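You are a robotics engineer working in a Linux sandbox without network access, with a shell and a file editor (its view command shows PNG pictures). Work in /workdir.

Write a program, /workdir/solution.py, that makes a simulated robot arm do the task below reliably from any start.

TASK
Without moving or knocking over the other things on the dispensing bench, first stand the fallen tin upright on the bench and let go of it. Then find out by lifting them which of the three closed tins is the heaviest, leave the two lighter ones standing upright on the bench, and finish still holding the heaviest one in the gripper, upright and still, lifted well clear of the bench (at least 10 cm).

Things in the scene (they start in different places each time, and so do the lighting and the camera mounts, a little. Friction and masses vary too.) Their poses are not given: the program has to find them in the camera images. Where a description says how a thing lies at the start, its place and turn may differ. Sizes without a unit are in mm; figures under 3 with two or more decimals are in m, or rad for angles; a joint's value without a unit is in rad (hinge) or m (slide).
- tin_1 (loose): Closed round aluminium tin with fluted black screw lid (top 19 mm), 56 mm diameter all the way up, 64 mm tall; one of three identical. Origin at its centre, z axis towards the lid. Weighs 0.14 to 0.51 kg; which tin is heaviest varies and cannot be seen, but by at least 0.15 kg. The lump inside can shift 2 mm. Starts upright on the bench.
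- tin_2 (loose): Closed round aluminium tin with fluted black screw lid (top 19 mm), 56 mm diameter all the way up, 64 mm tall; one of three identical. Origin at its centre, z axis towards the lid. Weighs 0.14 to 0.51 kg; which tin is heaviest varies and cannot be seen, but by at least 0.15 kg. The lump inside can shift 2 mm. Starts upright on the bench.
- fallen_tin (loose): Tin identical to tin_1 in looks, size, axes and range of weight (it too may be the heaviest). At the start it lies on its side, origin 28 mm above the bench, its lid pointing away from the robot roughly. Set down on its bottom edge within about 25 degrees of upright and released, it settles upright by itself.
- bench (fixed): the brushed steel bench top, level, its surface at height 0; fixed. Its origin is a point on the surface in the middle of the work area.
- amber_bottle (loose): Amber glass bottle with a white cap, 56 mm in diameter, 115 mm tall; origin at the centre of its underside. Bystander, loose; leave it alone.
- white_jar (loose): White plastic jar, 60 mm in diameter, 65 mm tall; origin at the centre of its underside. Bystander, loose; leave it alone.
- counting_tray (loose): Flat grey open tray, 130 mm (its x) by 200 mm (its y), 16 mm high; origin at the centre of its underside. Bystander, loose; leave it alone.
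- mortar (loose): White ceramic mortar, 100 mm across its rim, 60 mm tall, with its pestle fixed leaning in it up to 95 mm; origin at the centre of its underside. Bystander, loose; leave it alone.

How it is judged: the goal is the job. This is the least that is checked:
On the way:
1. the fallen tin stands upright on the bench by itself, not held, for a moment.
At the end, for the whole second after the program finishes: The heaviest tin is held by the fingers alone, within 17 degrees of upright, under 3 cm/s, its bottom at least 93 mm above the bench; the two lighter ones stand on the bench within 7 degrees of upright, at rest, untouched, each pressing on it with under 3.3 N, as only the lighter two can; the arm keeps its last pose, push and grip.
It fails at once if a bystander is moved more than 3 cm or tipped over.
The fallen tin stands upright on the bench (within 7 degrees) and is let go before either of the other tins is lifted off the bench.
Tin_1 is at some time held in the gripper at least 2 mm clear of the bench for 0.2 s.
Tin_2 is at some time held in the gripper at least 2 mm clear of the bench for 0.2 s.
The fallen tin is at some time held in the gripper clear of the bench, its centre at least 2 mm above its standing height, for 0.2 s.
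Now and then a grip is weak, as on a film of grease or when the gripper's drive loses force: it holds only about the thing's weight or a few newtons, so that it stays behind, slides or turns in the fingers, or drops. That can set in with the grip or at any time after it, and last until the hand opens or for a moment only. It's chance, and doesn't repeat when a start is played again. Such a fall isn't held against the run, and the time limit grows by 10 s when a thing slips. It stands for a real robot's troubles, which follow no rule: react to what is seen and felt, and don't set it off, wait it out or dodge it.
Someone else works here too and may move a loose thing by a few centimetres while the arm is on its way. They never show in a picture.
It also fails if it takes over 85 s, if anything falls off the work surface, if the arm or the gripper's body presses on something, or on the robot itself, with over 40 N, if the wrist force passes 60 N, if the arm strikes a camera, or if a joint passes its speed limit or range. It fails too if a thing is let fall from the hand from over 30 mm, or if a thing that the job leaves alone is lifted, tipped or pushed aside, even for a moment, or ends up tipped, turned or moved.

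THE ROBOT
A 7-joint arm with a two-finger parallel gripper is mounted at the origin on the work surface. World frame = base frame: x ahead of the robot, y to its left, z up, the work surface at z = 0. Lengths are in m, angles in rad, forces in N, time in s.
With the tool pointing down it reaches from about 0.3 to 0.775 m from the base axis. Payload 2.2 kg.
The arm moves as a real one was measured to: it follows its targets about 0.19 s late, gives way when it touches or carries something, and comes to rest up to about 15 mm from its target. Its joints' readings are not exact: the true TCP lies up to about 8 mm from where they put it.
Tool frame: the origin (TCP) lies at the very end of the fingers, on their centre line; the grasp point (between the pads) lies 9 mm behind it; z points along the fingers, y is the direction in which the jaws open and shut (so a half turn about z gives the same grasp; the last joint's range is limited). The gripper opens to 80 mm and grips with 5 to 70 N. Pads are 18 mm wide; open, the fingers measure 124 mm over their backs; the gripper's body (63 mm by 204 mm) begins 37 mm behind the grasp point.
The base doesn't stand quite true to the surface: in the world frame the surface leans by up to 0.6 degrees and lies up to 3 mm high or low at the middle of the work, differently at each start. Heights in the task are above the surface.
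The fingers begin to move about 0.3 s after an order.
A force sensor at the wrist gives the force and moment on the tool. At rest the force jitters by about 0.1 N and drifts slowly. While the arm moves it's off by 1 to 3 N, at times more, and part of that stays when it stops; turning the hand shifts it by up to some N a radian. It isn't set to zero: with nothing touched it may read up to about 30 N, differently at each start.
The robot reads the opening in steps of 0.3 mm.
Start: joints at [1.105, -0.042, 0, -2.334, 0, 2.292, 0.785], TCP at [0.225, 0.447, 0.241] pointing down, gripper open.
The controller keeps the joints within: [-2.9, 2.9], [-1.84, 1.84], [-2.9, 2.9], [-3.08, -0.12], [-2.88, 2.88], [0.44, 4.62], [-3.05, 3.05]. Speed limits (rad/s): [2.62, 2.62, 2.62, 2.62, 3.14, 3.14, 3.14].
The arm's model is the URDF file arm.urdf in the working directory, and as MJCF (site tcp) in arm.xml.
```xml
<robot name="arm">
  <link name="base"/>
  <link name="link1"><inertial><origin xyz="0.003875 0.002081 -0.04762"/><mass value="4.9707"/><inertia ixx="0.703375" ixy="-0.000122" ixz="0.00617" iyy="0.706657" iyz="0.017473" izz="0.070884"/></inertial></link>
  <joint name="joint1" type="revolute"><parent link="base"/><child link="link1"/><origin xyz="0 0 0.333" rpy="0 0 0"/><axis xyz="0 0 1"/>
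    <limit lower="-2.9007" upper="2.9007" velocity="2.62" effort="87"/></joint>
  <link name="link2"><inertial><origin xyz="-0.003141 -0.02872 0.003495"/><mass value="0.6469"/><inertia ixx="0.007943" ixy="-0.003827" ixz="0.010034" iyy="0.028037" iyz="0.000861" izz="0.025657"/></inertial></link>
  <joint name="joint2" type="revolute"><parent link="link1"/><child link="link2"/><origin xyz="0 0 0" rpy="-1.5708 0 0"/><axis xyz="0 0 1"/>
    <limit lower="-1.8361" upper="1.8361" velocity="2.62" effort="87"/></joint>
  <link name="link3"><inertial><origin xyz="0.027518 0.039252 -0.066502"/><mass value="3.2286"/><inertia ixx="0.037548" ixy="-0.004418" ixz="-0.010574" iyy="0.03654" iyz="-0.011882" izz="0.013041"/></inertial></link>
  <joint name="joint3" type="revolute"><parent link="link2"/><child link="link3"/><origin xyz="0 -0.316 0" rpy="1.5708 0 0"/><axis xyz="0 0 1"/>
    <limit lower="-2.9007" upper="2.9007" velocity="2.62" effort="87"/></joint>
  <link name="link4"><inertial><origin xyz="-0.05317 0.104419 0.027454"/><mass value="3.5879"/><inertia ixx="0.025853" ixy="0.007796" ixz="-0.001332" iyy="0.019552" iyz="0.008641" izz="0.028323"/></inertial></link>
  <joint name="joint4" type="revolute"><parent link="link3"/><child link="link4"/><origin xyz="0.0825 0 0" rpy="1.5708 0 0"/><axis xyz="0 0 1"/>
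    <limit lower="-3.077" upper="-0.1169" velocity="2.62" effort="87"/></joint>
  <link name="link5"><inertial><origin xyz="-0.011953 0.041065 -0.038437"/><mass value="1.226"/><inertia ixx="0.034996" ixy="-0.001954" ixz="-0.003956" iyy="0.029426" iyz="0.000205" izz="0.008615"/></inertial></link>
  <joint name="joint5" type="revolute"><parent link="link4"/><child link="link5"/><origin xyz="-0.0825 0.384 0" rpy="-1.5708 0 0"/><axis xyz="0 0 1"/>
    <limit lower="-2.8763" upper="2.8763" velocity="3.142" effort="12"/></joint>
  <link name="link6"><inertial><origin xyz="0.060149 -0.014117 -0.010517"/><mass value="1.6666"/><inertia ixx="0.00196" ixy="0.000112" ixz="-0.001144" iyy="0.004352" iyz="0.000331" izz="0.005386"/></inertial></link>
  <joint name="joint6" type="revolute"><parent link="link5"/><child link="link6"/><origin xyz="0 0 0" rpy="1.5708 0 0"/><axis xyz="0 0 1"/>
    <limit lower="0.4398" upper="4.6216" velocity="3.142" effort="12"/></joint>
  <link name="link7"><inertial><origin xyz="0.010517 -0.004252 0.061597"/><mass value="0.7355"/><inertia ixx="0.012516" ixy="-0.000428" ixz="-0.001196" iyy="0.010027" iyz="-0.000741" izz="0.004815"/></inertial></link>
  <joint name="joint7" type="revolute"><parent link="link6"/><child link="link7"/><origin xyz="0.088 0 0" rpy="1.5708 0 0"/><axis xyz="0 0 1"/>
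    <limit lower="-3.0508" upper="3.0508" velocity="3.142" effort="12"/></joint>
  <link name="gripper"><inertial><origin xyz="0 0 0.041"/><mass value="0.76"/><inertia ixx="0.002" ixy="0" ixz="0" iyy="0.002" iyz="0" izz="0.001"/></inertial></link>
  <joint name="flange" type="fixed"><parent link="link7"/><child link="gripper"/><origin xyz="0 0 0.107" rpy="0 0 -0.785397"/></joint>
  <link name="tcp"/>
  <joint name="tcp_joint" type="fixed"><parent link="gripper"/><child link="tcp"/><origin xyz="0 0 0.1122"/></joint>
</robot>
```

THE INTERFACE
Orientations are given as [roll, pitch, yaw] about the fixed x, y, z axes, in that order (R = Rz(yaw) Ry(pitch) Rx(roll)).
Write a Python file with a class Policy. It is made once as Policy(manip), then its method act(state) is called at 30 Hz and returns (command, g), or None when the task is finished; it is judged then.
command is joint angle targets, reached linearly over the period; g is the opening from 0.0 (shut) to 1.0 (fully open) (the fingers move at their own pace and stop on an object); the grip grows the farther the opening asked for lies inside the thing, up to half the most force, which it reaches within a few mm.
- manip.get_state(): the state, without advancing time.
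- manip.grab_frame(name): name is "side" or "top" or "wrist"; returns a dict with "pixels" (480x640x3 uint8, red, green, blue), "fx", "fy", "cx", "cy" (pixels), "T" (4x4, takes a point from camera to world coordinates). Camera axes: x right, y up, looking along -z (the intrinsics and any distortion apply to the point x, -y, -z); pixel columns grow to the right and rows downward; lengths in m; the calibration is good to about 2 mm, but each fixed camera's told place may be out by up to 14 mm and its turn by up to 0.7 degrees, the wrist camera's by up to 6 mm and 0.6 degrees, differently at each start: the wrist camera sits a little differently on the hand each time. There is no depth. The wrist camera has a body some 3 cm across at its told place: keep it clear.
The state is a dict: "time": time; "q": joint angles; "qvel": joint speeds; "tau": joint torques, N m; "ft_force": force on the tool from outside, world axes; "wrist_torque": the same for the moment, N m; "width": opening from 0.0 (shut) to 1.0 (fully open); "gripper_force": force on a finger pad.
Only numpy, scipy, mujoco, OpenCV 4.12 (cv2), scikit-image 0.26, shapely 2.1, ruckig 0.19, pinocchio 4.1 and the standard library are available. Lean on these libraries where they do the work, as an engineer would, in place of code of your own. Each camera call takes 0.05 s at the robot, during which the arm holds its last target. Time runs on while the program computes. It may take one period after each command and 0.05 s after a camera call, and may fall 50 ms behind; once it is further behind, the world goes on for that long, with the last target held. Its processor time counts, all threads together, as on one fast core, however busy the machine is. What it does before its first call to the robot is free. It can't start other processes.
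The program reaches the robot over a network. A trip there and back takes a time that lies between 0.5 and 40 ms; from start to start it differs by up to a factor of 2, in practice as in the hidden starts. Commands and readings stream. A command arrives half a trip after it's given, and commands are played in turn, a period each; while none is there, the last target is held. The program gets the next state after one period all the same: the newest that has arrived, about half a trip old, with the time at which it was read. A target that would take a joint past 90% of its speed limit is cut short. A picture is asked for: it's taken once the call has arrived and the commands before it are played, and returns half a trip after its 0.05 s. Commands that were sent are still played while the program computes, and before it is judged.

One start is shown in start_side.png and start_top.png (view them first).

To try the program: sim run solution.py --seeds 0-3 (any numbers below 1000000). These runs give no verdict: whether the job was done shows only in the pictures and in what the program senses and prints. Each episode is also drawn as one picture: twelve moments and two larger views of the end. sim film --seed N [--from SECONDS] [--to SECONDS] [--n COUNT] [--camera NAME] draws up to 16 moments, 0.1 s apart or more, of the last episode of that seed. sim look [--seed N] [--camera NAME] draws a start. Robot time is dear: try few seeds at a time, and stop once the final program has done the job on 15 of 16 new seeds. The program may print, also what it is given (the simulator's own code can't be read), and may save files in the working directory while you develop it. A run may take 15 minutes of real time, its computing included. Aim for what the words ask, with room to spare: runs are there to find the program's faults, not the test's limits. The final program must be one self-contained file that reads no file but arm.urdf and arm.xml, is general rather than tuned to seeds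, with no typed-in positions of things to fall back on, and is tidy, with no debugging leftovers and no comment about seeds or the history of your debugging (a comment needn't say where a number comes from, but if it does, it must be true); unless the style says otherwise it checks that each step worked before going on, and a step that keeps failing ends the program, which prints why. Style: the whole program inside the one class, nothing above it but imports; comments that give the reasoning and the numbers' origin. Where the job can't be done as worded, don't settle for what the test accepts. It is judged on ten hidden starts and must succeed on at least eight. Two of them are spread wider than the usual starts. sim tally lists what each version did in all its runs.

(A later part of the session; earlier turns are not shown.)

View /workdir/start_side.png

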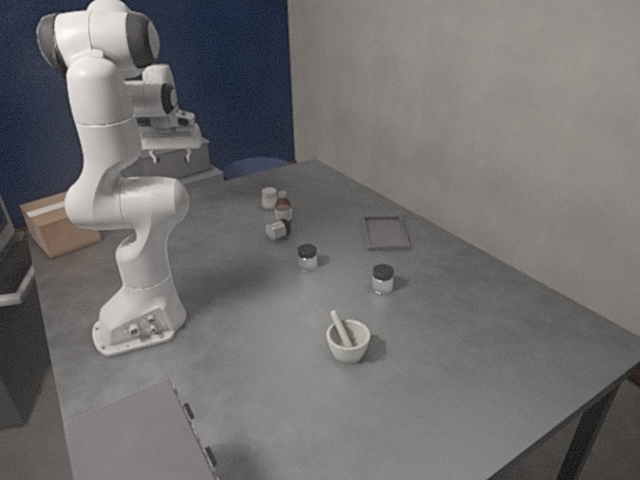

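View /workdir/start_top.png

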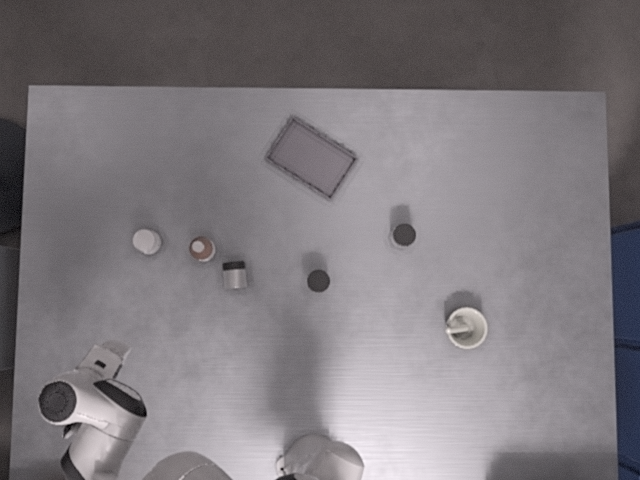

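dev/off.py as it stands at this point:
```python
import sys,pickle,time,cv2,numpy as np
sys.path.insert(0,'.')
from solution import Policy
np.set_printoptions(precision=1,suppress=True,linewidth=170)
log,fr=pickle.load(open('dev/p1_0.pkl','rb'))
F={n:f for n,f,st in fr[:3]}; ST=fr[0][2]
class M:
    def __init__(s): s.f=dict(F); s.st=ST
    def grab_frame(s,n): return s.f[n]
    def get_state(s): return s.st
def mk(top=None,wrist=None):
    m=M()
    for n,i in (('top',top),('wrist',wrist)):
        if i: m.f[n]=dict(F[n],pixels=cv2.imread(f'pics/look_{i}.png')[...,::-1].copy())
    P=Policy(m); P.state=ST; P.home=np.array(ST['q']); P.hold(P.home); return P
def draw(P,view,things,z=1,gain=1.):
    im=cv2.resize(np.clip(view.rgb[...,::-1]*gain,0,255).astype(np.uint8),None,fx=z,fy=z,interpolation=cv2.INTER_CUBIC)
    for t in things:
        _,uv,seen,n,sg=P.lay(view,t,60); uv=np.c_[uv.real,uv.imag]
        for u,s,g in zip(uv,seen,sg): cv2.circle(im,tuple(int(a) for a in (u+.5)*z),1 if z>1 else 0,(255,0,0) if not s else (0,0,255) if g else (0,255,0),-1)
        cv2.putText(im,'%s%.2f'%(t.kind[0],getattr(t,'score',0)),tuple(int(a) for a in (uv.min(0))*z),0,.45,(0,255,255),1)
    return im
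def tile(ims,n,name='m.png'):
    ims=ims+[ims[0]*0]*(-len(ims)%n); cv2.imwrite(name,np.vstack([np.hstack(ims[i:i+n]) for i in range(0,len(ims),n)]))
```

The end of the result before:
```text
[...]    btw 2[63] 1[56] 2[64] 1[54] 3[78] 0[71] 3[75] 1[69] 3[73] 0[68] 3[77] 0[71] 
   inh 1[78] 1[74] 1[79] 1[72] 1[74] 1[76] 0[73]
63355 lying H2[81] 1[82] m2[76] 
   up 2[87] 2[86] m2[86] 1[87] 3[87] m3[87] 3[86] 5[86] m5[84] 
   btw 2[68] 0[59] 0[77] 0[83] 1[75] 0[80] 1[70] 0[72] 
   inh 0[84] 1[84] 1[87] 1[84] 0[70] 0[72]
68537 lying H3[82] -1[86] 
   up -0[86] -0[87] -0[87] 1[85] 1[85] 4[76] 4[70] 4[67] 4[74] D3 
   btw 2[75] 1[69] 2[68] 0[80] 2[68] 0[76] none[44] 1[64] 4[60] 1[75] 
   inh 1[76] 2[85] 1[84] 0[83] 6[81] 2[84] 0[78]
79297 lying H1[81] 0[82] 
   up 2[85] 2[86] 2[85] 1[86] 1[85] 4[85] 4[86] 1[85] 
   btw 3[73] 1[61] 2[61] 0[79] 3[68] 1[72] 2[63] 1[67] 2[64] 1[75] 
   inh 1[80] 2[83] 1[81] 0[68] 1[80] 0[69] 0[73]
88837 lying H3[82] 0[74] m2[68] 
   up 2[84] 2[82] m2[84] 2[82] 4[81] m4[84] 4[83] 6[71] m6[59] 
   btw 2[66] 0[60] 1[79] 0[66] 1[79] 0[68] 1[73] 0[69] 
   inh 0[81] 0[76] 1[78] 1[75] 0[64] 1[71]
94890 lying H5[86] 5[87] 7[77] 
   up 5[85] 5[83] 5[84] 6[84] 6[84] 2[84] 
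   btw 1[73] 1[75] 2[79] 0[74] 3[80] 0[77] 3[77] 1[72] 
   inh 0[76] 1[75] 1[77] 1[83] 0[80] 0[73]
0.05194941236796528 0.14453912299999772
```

```bash
cd /workdir; cat > dev/rk.py <<'E'
from off import *
import glob
ims=[];rows=[]
for f in sorted(glob.glob('dev/log_*.pkl')):
    L,V,E,me=pickle.load(open(f,'rb'))
    P=mk();P.calibrate_wrist(); P.mount_error=me; m=P.manip
    for n,v in enumerate(V[2:]):
        if v['cam']!='wrist' or not v['fits'] or 'tag' in v: continue
        p,R=P.pose(v['st']['q']); T=np.eye(4);T[:3,:3]=v['R'];T[:3,3]=v['eye']-R@me
        m.f['wrist']=dict(F['wrist'],pixels=v['rgb'],T=T); m.st=P.state=v['st']; P.opening=.08
        if p[2]<.06 or v['st']['width']<.82: continue
        k,pp,RR,sc=max([x for x in v['fits'][:3] if x[0]=='tin' and np.linalg.norm(x[1]-v['fits'][0][1])<.05],key=lambda x:x[3])
        w=P.picture('wrist'); off=P.grid(.064,.004); P.floor=.002
        u=P.search(w,[P.placed('tin',pp)],off); l=P.search(w,[P.placed('tin',pp,a) for a in np.radians(np.arange(0,360,15))],off)
        t,o=(l,u) if RR[2,2]<.7 else (u,l)
        off2=off[np.linalg.norm(off,axis=1)>.03]; e=P.search(w,[P.placed('tin',pp,a) for a in np.radians(np.arange(0,360,15))],off2*2)
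        rows.append((t.score-o.score,t.score,o.score,np.linalg.norm(t.pos-pp)*1e3,int(f[8:13]),v['t'],p[2],RR[2,2])); ims.append(draw(P,w,[t,o],2,1.3)[200:800,340:940])
R=np.array(rows); np.set_printoptions(precision=2,suppress=True); o=np.argsort(R[:,1]); print(R[o[:25]]); o2=np.argsort(R[:,0]); print(R[o2[:10]]); print(np.sort(R[:,2])[-20:],len(R))
pick=list(dict.fromkeys(list(o[:3])+list(o2[:3])+[i for i in o if R[i,4]!=54061][:6]))
tile([ims[i] for i in pick[:9]],3)
E
python dev/rk.py
```

View /workdir/m.png

```text
[[    0.16     0.49     0.32    44.75 49330.       3.33     0.26     0.  ]
 [    0.23     0.55     0.31    22.04  5260.       3.02     0.26     0.  ]
 [    0.22     0.56     0.34     0.71 54061.      13.41     0.08     0.  ]
 [    0.24     0.56     0.33     9.21 54061.      18.99     0.08     0.  ]
 [    0.24     0.57     0.33     9.71 54061.      10.62     0.08     0.  ]
 [    0.33     0.57     0.25     0.2  54061.      25.24     0.08     0.  ]
 [    0.19     0.58     0.39    26.52 54061.      17.58     0.15     0.  ]
 [    0.2      0.58     0.38    25.07 54061.       9.24     0.15     0.  ]
 [    0.2      0.58     0.38    28.58 54061.      20.39     0.15     0.  ]
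 [    0.25     0.58     0.33     0.11 54061.      21.77     0.08     0.  ]
 [    0.25     0.58     0.33    10.23 54061.      16.19     0.08     0.  ]
 [    0.2      0.59     0.39     0.01 88837.      39.2      0.09     1.  ]
 [    0.19     0.59     0.4     26.99 54061.      14.8      0.15     0.  ]
 [    0.27     0.6      0.33     0.14 54061.       7.86     0.08     0.  ]
 [    0.34     0.61     0.27     0.48 32824.       3.38     0.26     0.  ]
 [    0.23     0.62     0.39    25.51 54061.      12.01     0.15     0.  ]
 [    0.37     0.65     0.28     0.04 10638.      38.08     0.09     1.  ]
 [    0.43     0.66     0.23     3.57 62409.       2.63     0.26     0.  ]
 [    0.29     0.66     0.37     0.59 68537.      43.23     0.15     1.  ]
 [    0.28     0.67     0.39    23.17 54061.       6.47     0.15     0.  ]
 [    0.29     0.67     0.38     0.27 10638.      26.63     0.15     1.  ]
 [    0.39     0.68     0.29     0.03 88837.       6.51     0.07     0.  ]
 [    0.4      0.69     0.3      0.34 41975.       6.47     0.08     0.  ]
 [    0.3      0.69     0.39     0.35 54061.      23.91     0.15     0.  ]
 [    0.39     0.7      0.31     0.33 54061.      43.51     0.15     0.  ]]
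[[    0.12     0.73     0.61     0.26 41775.       6.59     0.15     0.  ]
 [    0.16     0.49     0.32    44.75 49330.       3.33     0.26     0.  ]
 [    0.17     0.91     0.74     0.05 26740.      12.98     0.15     0.  ]
 [    0.17     0.74     0.57     0.16 88837.       5.19     0.15     0.  ]
 [    0.17     0.91     0.74     0.02 26740.       5.64     0.15     0.  ]
 [    0.18     0.75     0.57     0.16 41975.       5.2      0.15     0.  ]
 [    0.19     0.58     0.39    26.52 54061.      17.58     0.15     0.  ]
 [    0.19     0.59     0.4     26.99 54061.      14.8      0.15     0.  ]
 [    0.19     0.91     0.72     0.07 26740.      13.05     0.15     0.  ]
 [    0.2      0.58     0.38    28.58 54061.      20.39     0.15     0.  ]]
[0.44 0.44 0.45 0.46 0.46 0.47 0.47 0.57 0.57 0.6  0.61 0.61 0.62 0.64 0.67 0.69 0.7  0.72 0.74 0.74] 231
```

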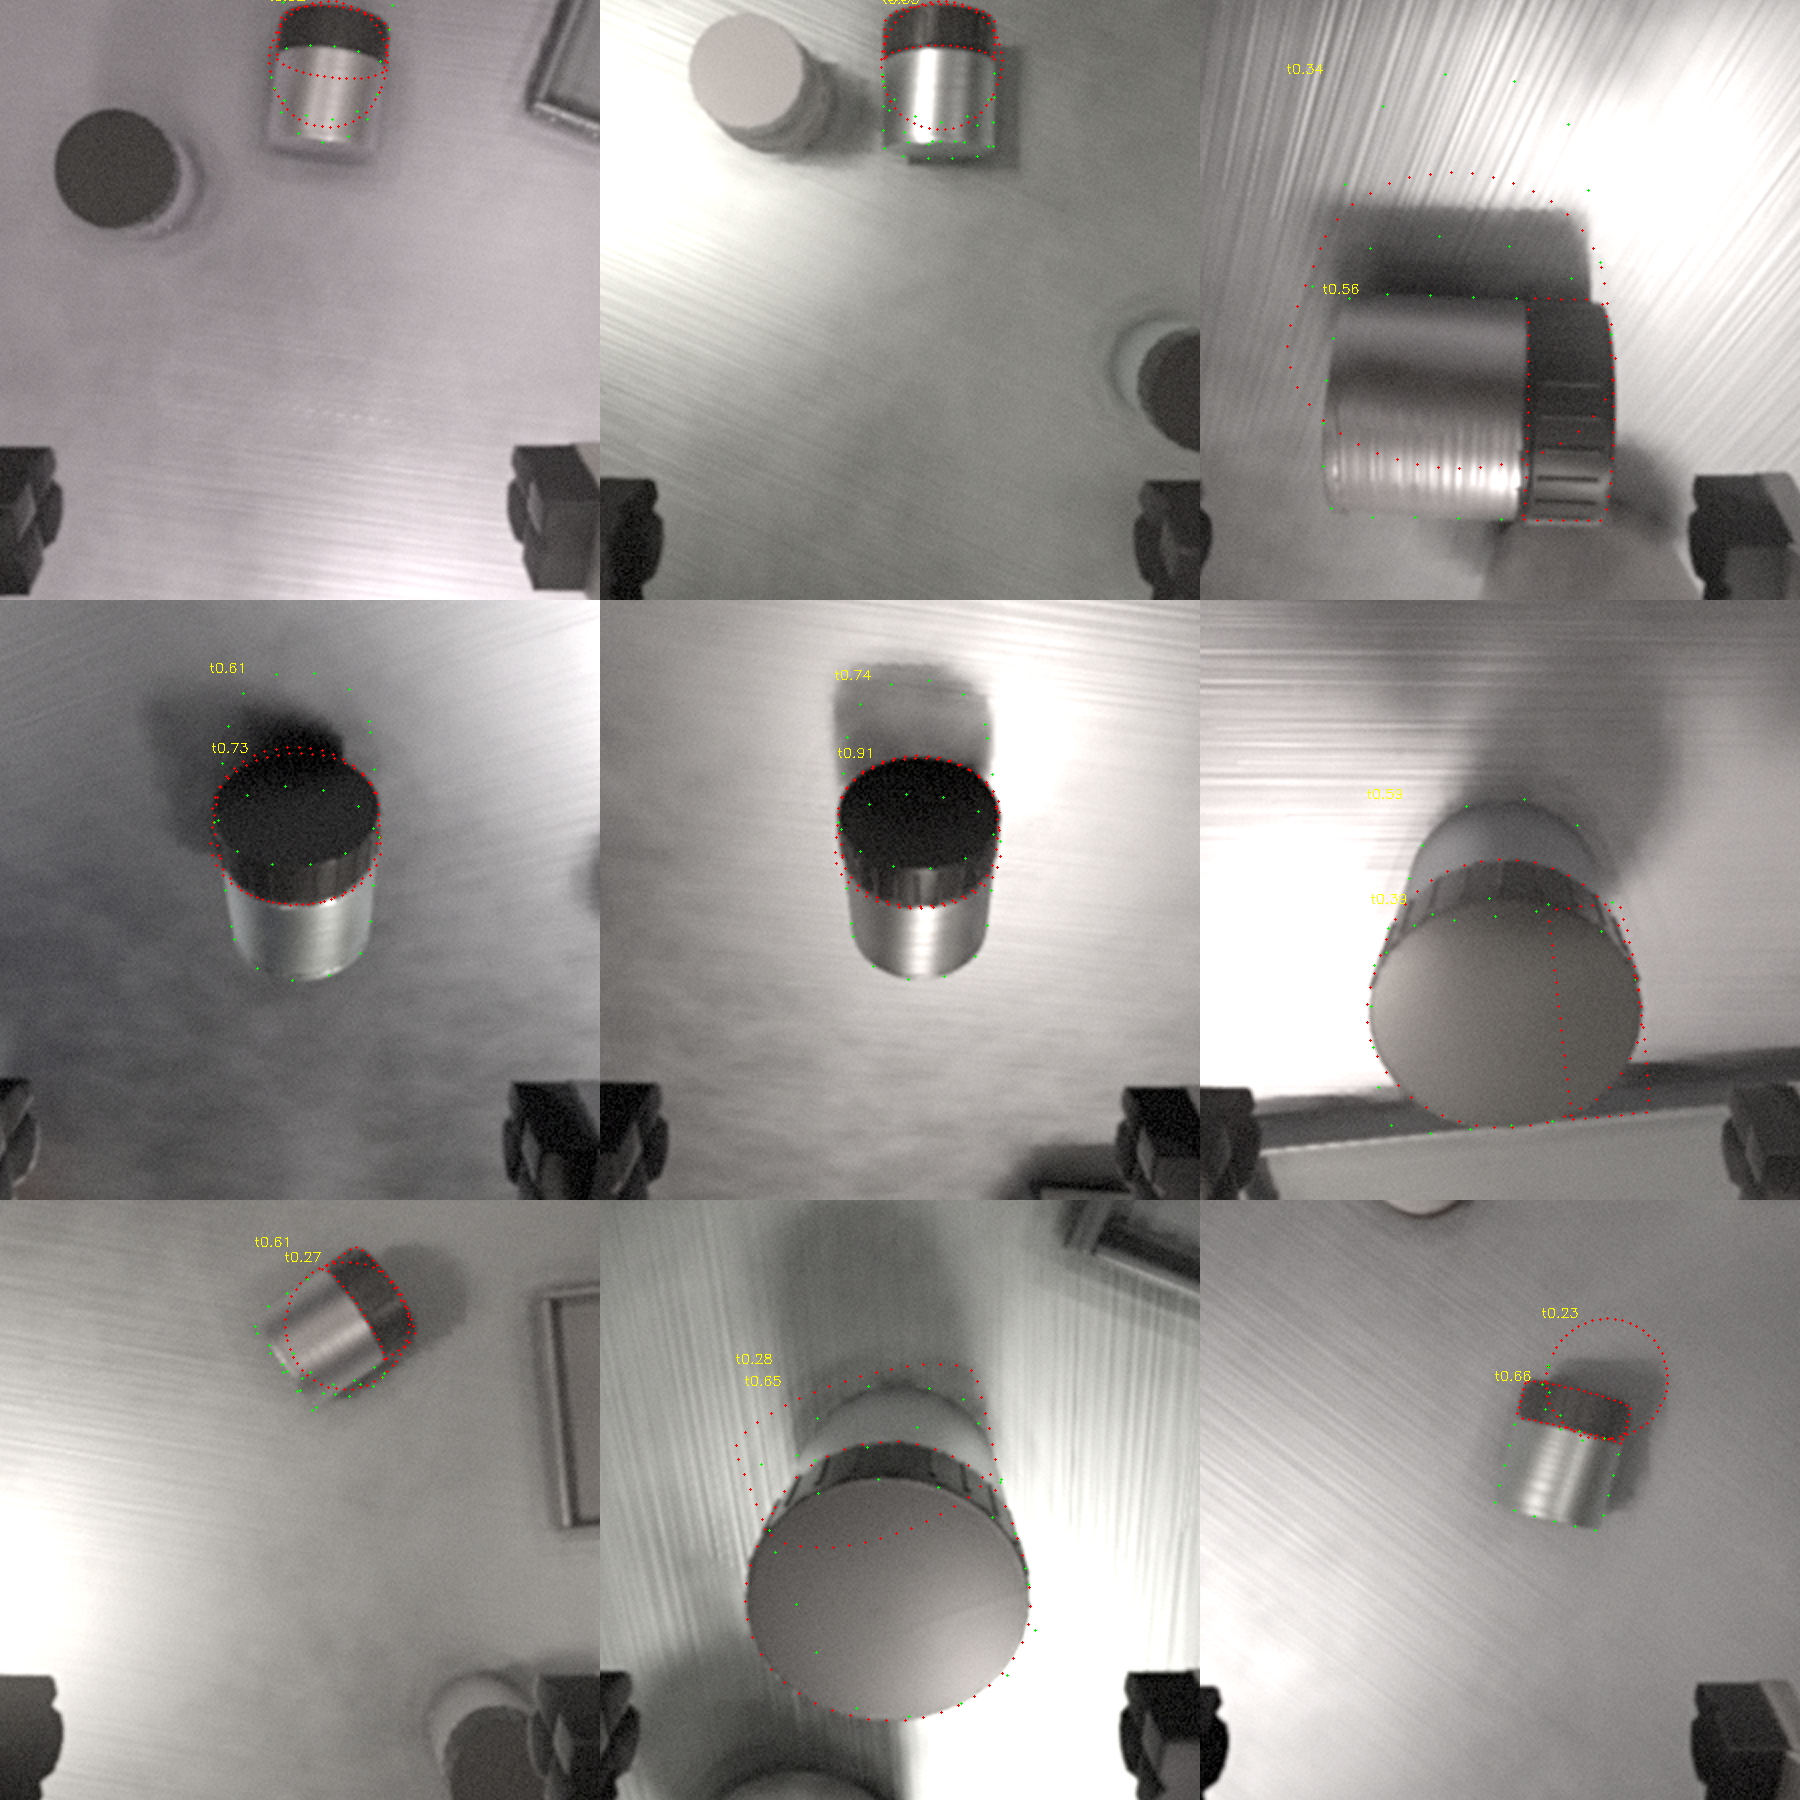

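```bash
cd /workdir; cat > dev/z2.py <<'E'
from off import *
from types import SimpleNamespace as NS
ims=[]
for key in ('49330','05260'):
    L,V,E,me=pickle.load(open(f'dev/log_{key}.pkl','rb'))
    P=mk();P.calibrate_wrist(); P.mount_error=me; m=P.manip; v=V[2]
    p,R=P.pose(v['st']['q']); T=np.eye(4);T[:3,:3]=v['R'];T[:3,3]=v['eye']-R@me
    m.f['wrist']=dict(F['wrist'],pixels=v['rgb'],T=T); m.st=P.state=v['st']
    print([(k,p*1e3,np.degrees(np.arctan2(R[1,2],R[0,2])).round(),round(s,2)) for k,p,R,s in v['fits']])
    k,pp,RR,sc=max(V[3]['fits'][:1],key=lambda x:x[3]); print(pp*1e3,RR[:,2],w.eye if 0 else T[:3,3]*1e3)
    w=P.picture('wrist'); g=NS(kind='tin',pos=pp,R=RR); off=P.grid(.02,.002); s=P.scan(w,g,off); print(s.max(),off[s.argmax()]*1e3)
    r=P.search(w,[g],off); print(r.pos*1e3,r.score)
    ims+= [draw(P,w,[x],4,1.3)[350:800,1100:1500] for x in (g,r)]
tile(ims,4)
E
python dev/z2.py
```

View /workdir/m.png

```text
[('tin', array([696.6,  92.3,  35.6]), np.float64(2.0), 0.46), ('tin', array([702.5,  92.9,  32. ]), np.float64(0.0), 0.38), ('tin', array([696.8,  92.3,  35. ]), np.float64(2.0), 0.46), ('tin', array([637. , 187.3,  32.9]), np.float64(0.0), 0.92), ('tray', array([ 751. , -123. ,    7.6]), np.float64(0.0), 0.66)]
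[696.4  88.9  33.9] [1. 0. 0.] [612.8  86.6 378.7]
0.41871027151743573 [4. 4. 0.]
[696.3  92.3  36.8] 0.4601062266031901
[('tin', array([647.6, 277.2,  33.7]), np.float64(24.0), 0.56), ('tin', array([608.6, 326.8,  31.3]), np.float64(0.0), 0.44), ('tin', array([649.5, 262.1,  17.8]), np.float64(-63.0), 0.57), ('tin', array([562.1, 102.2,  33.9]), np.float64(0.0), 0.89), ('jar', array([611.2, 361.8, -10.2]), np.float64(0.0), 0.71)]
[636.2 268.1  14.9] [ 0.5 -0.9  0. ] [565.8 250.7 378.7]
0.4272257486979167 [14. -6.  0.]
[650.1 262.6  15.8] 0.43276212056477864
```

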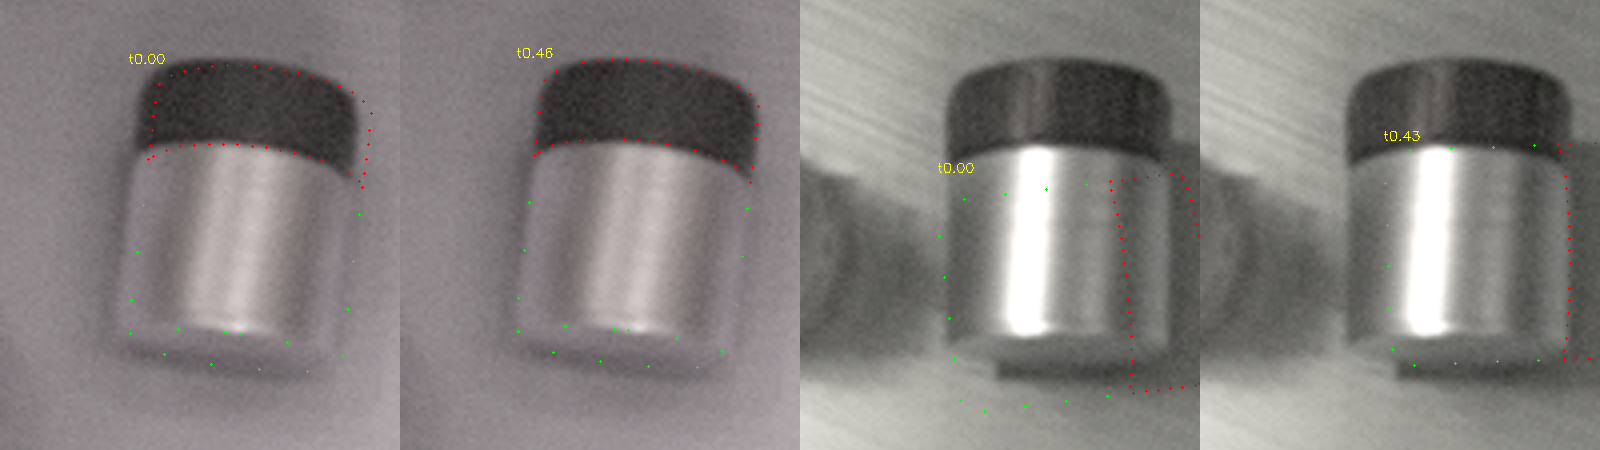

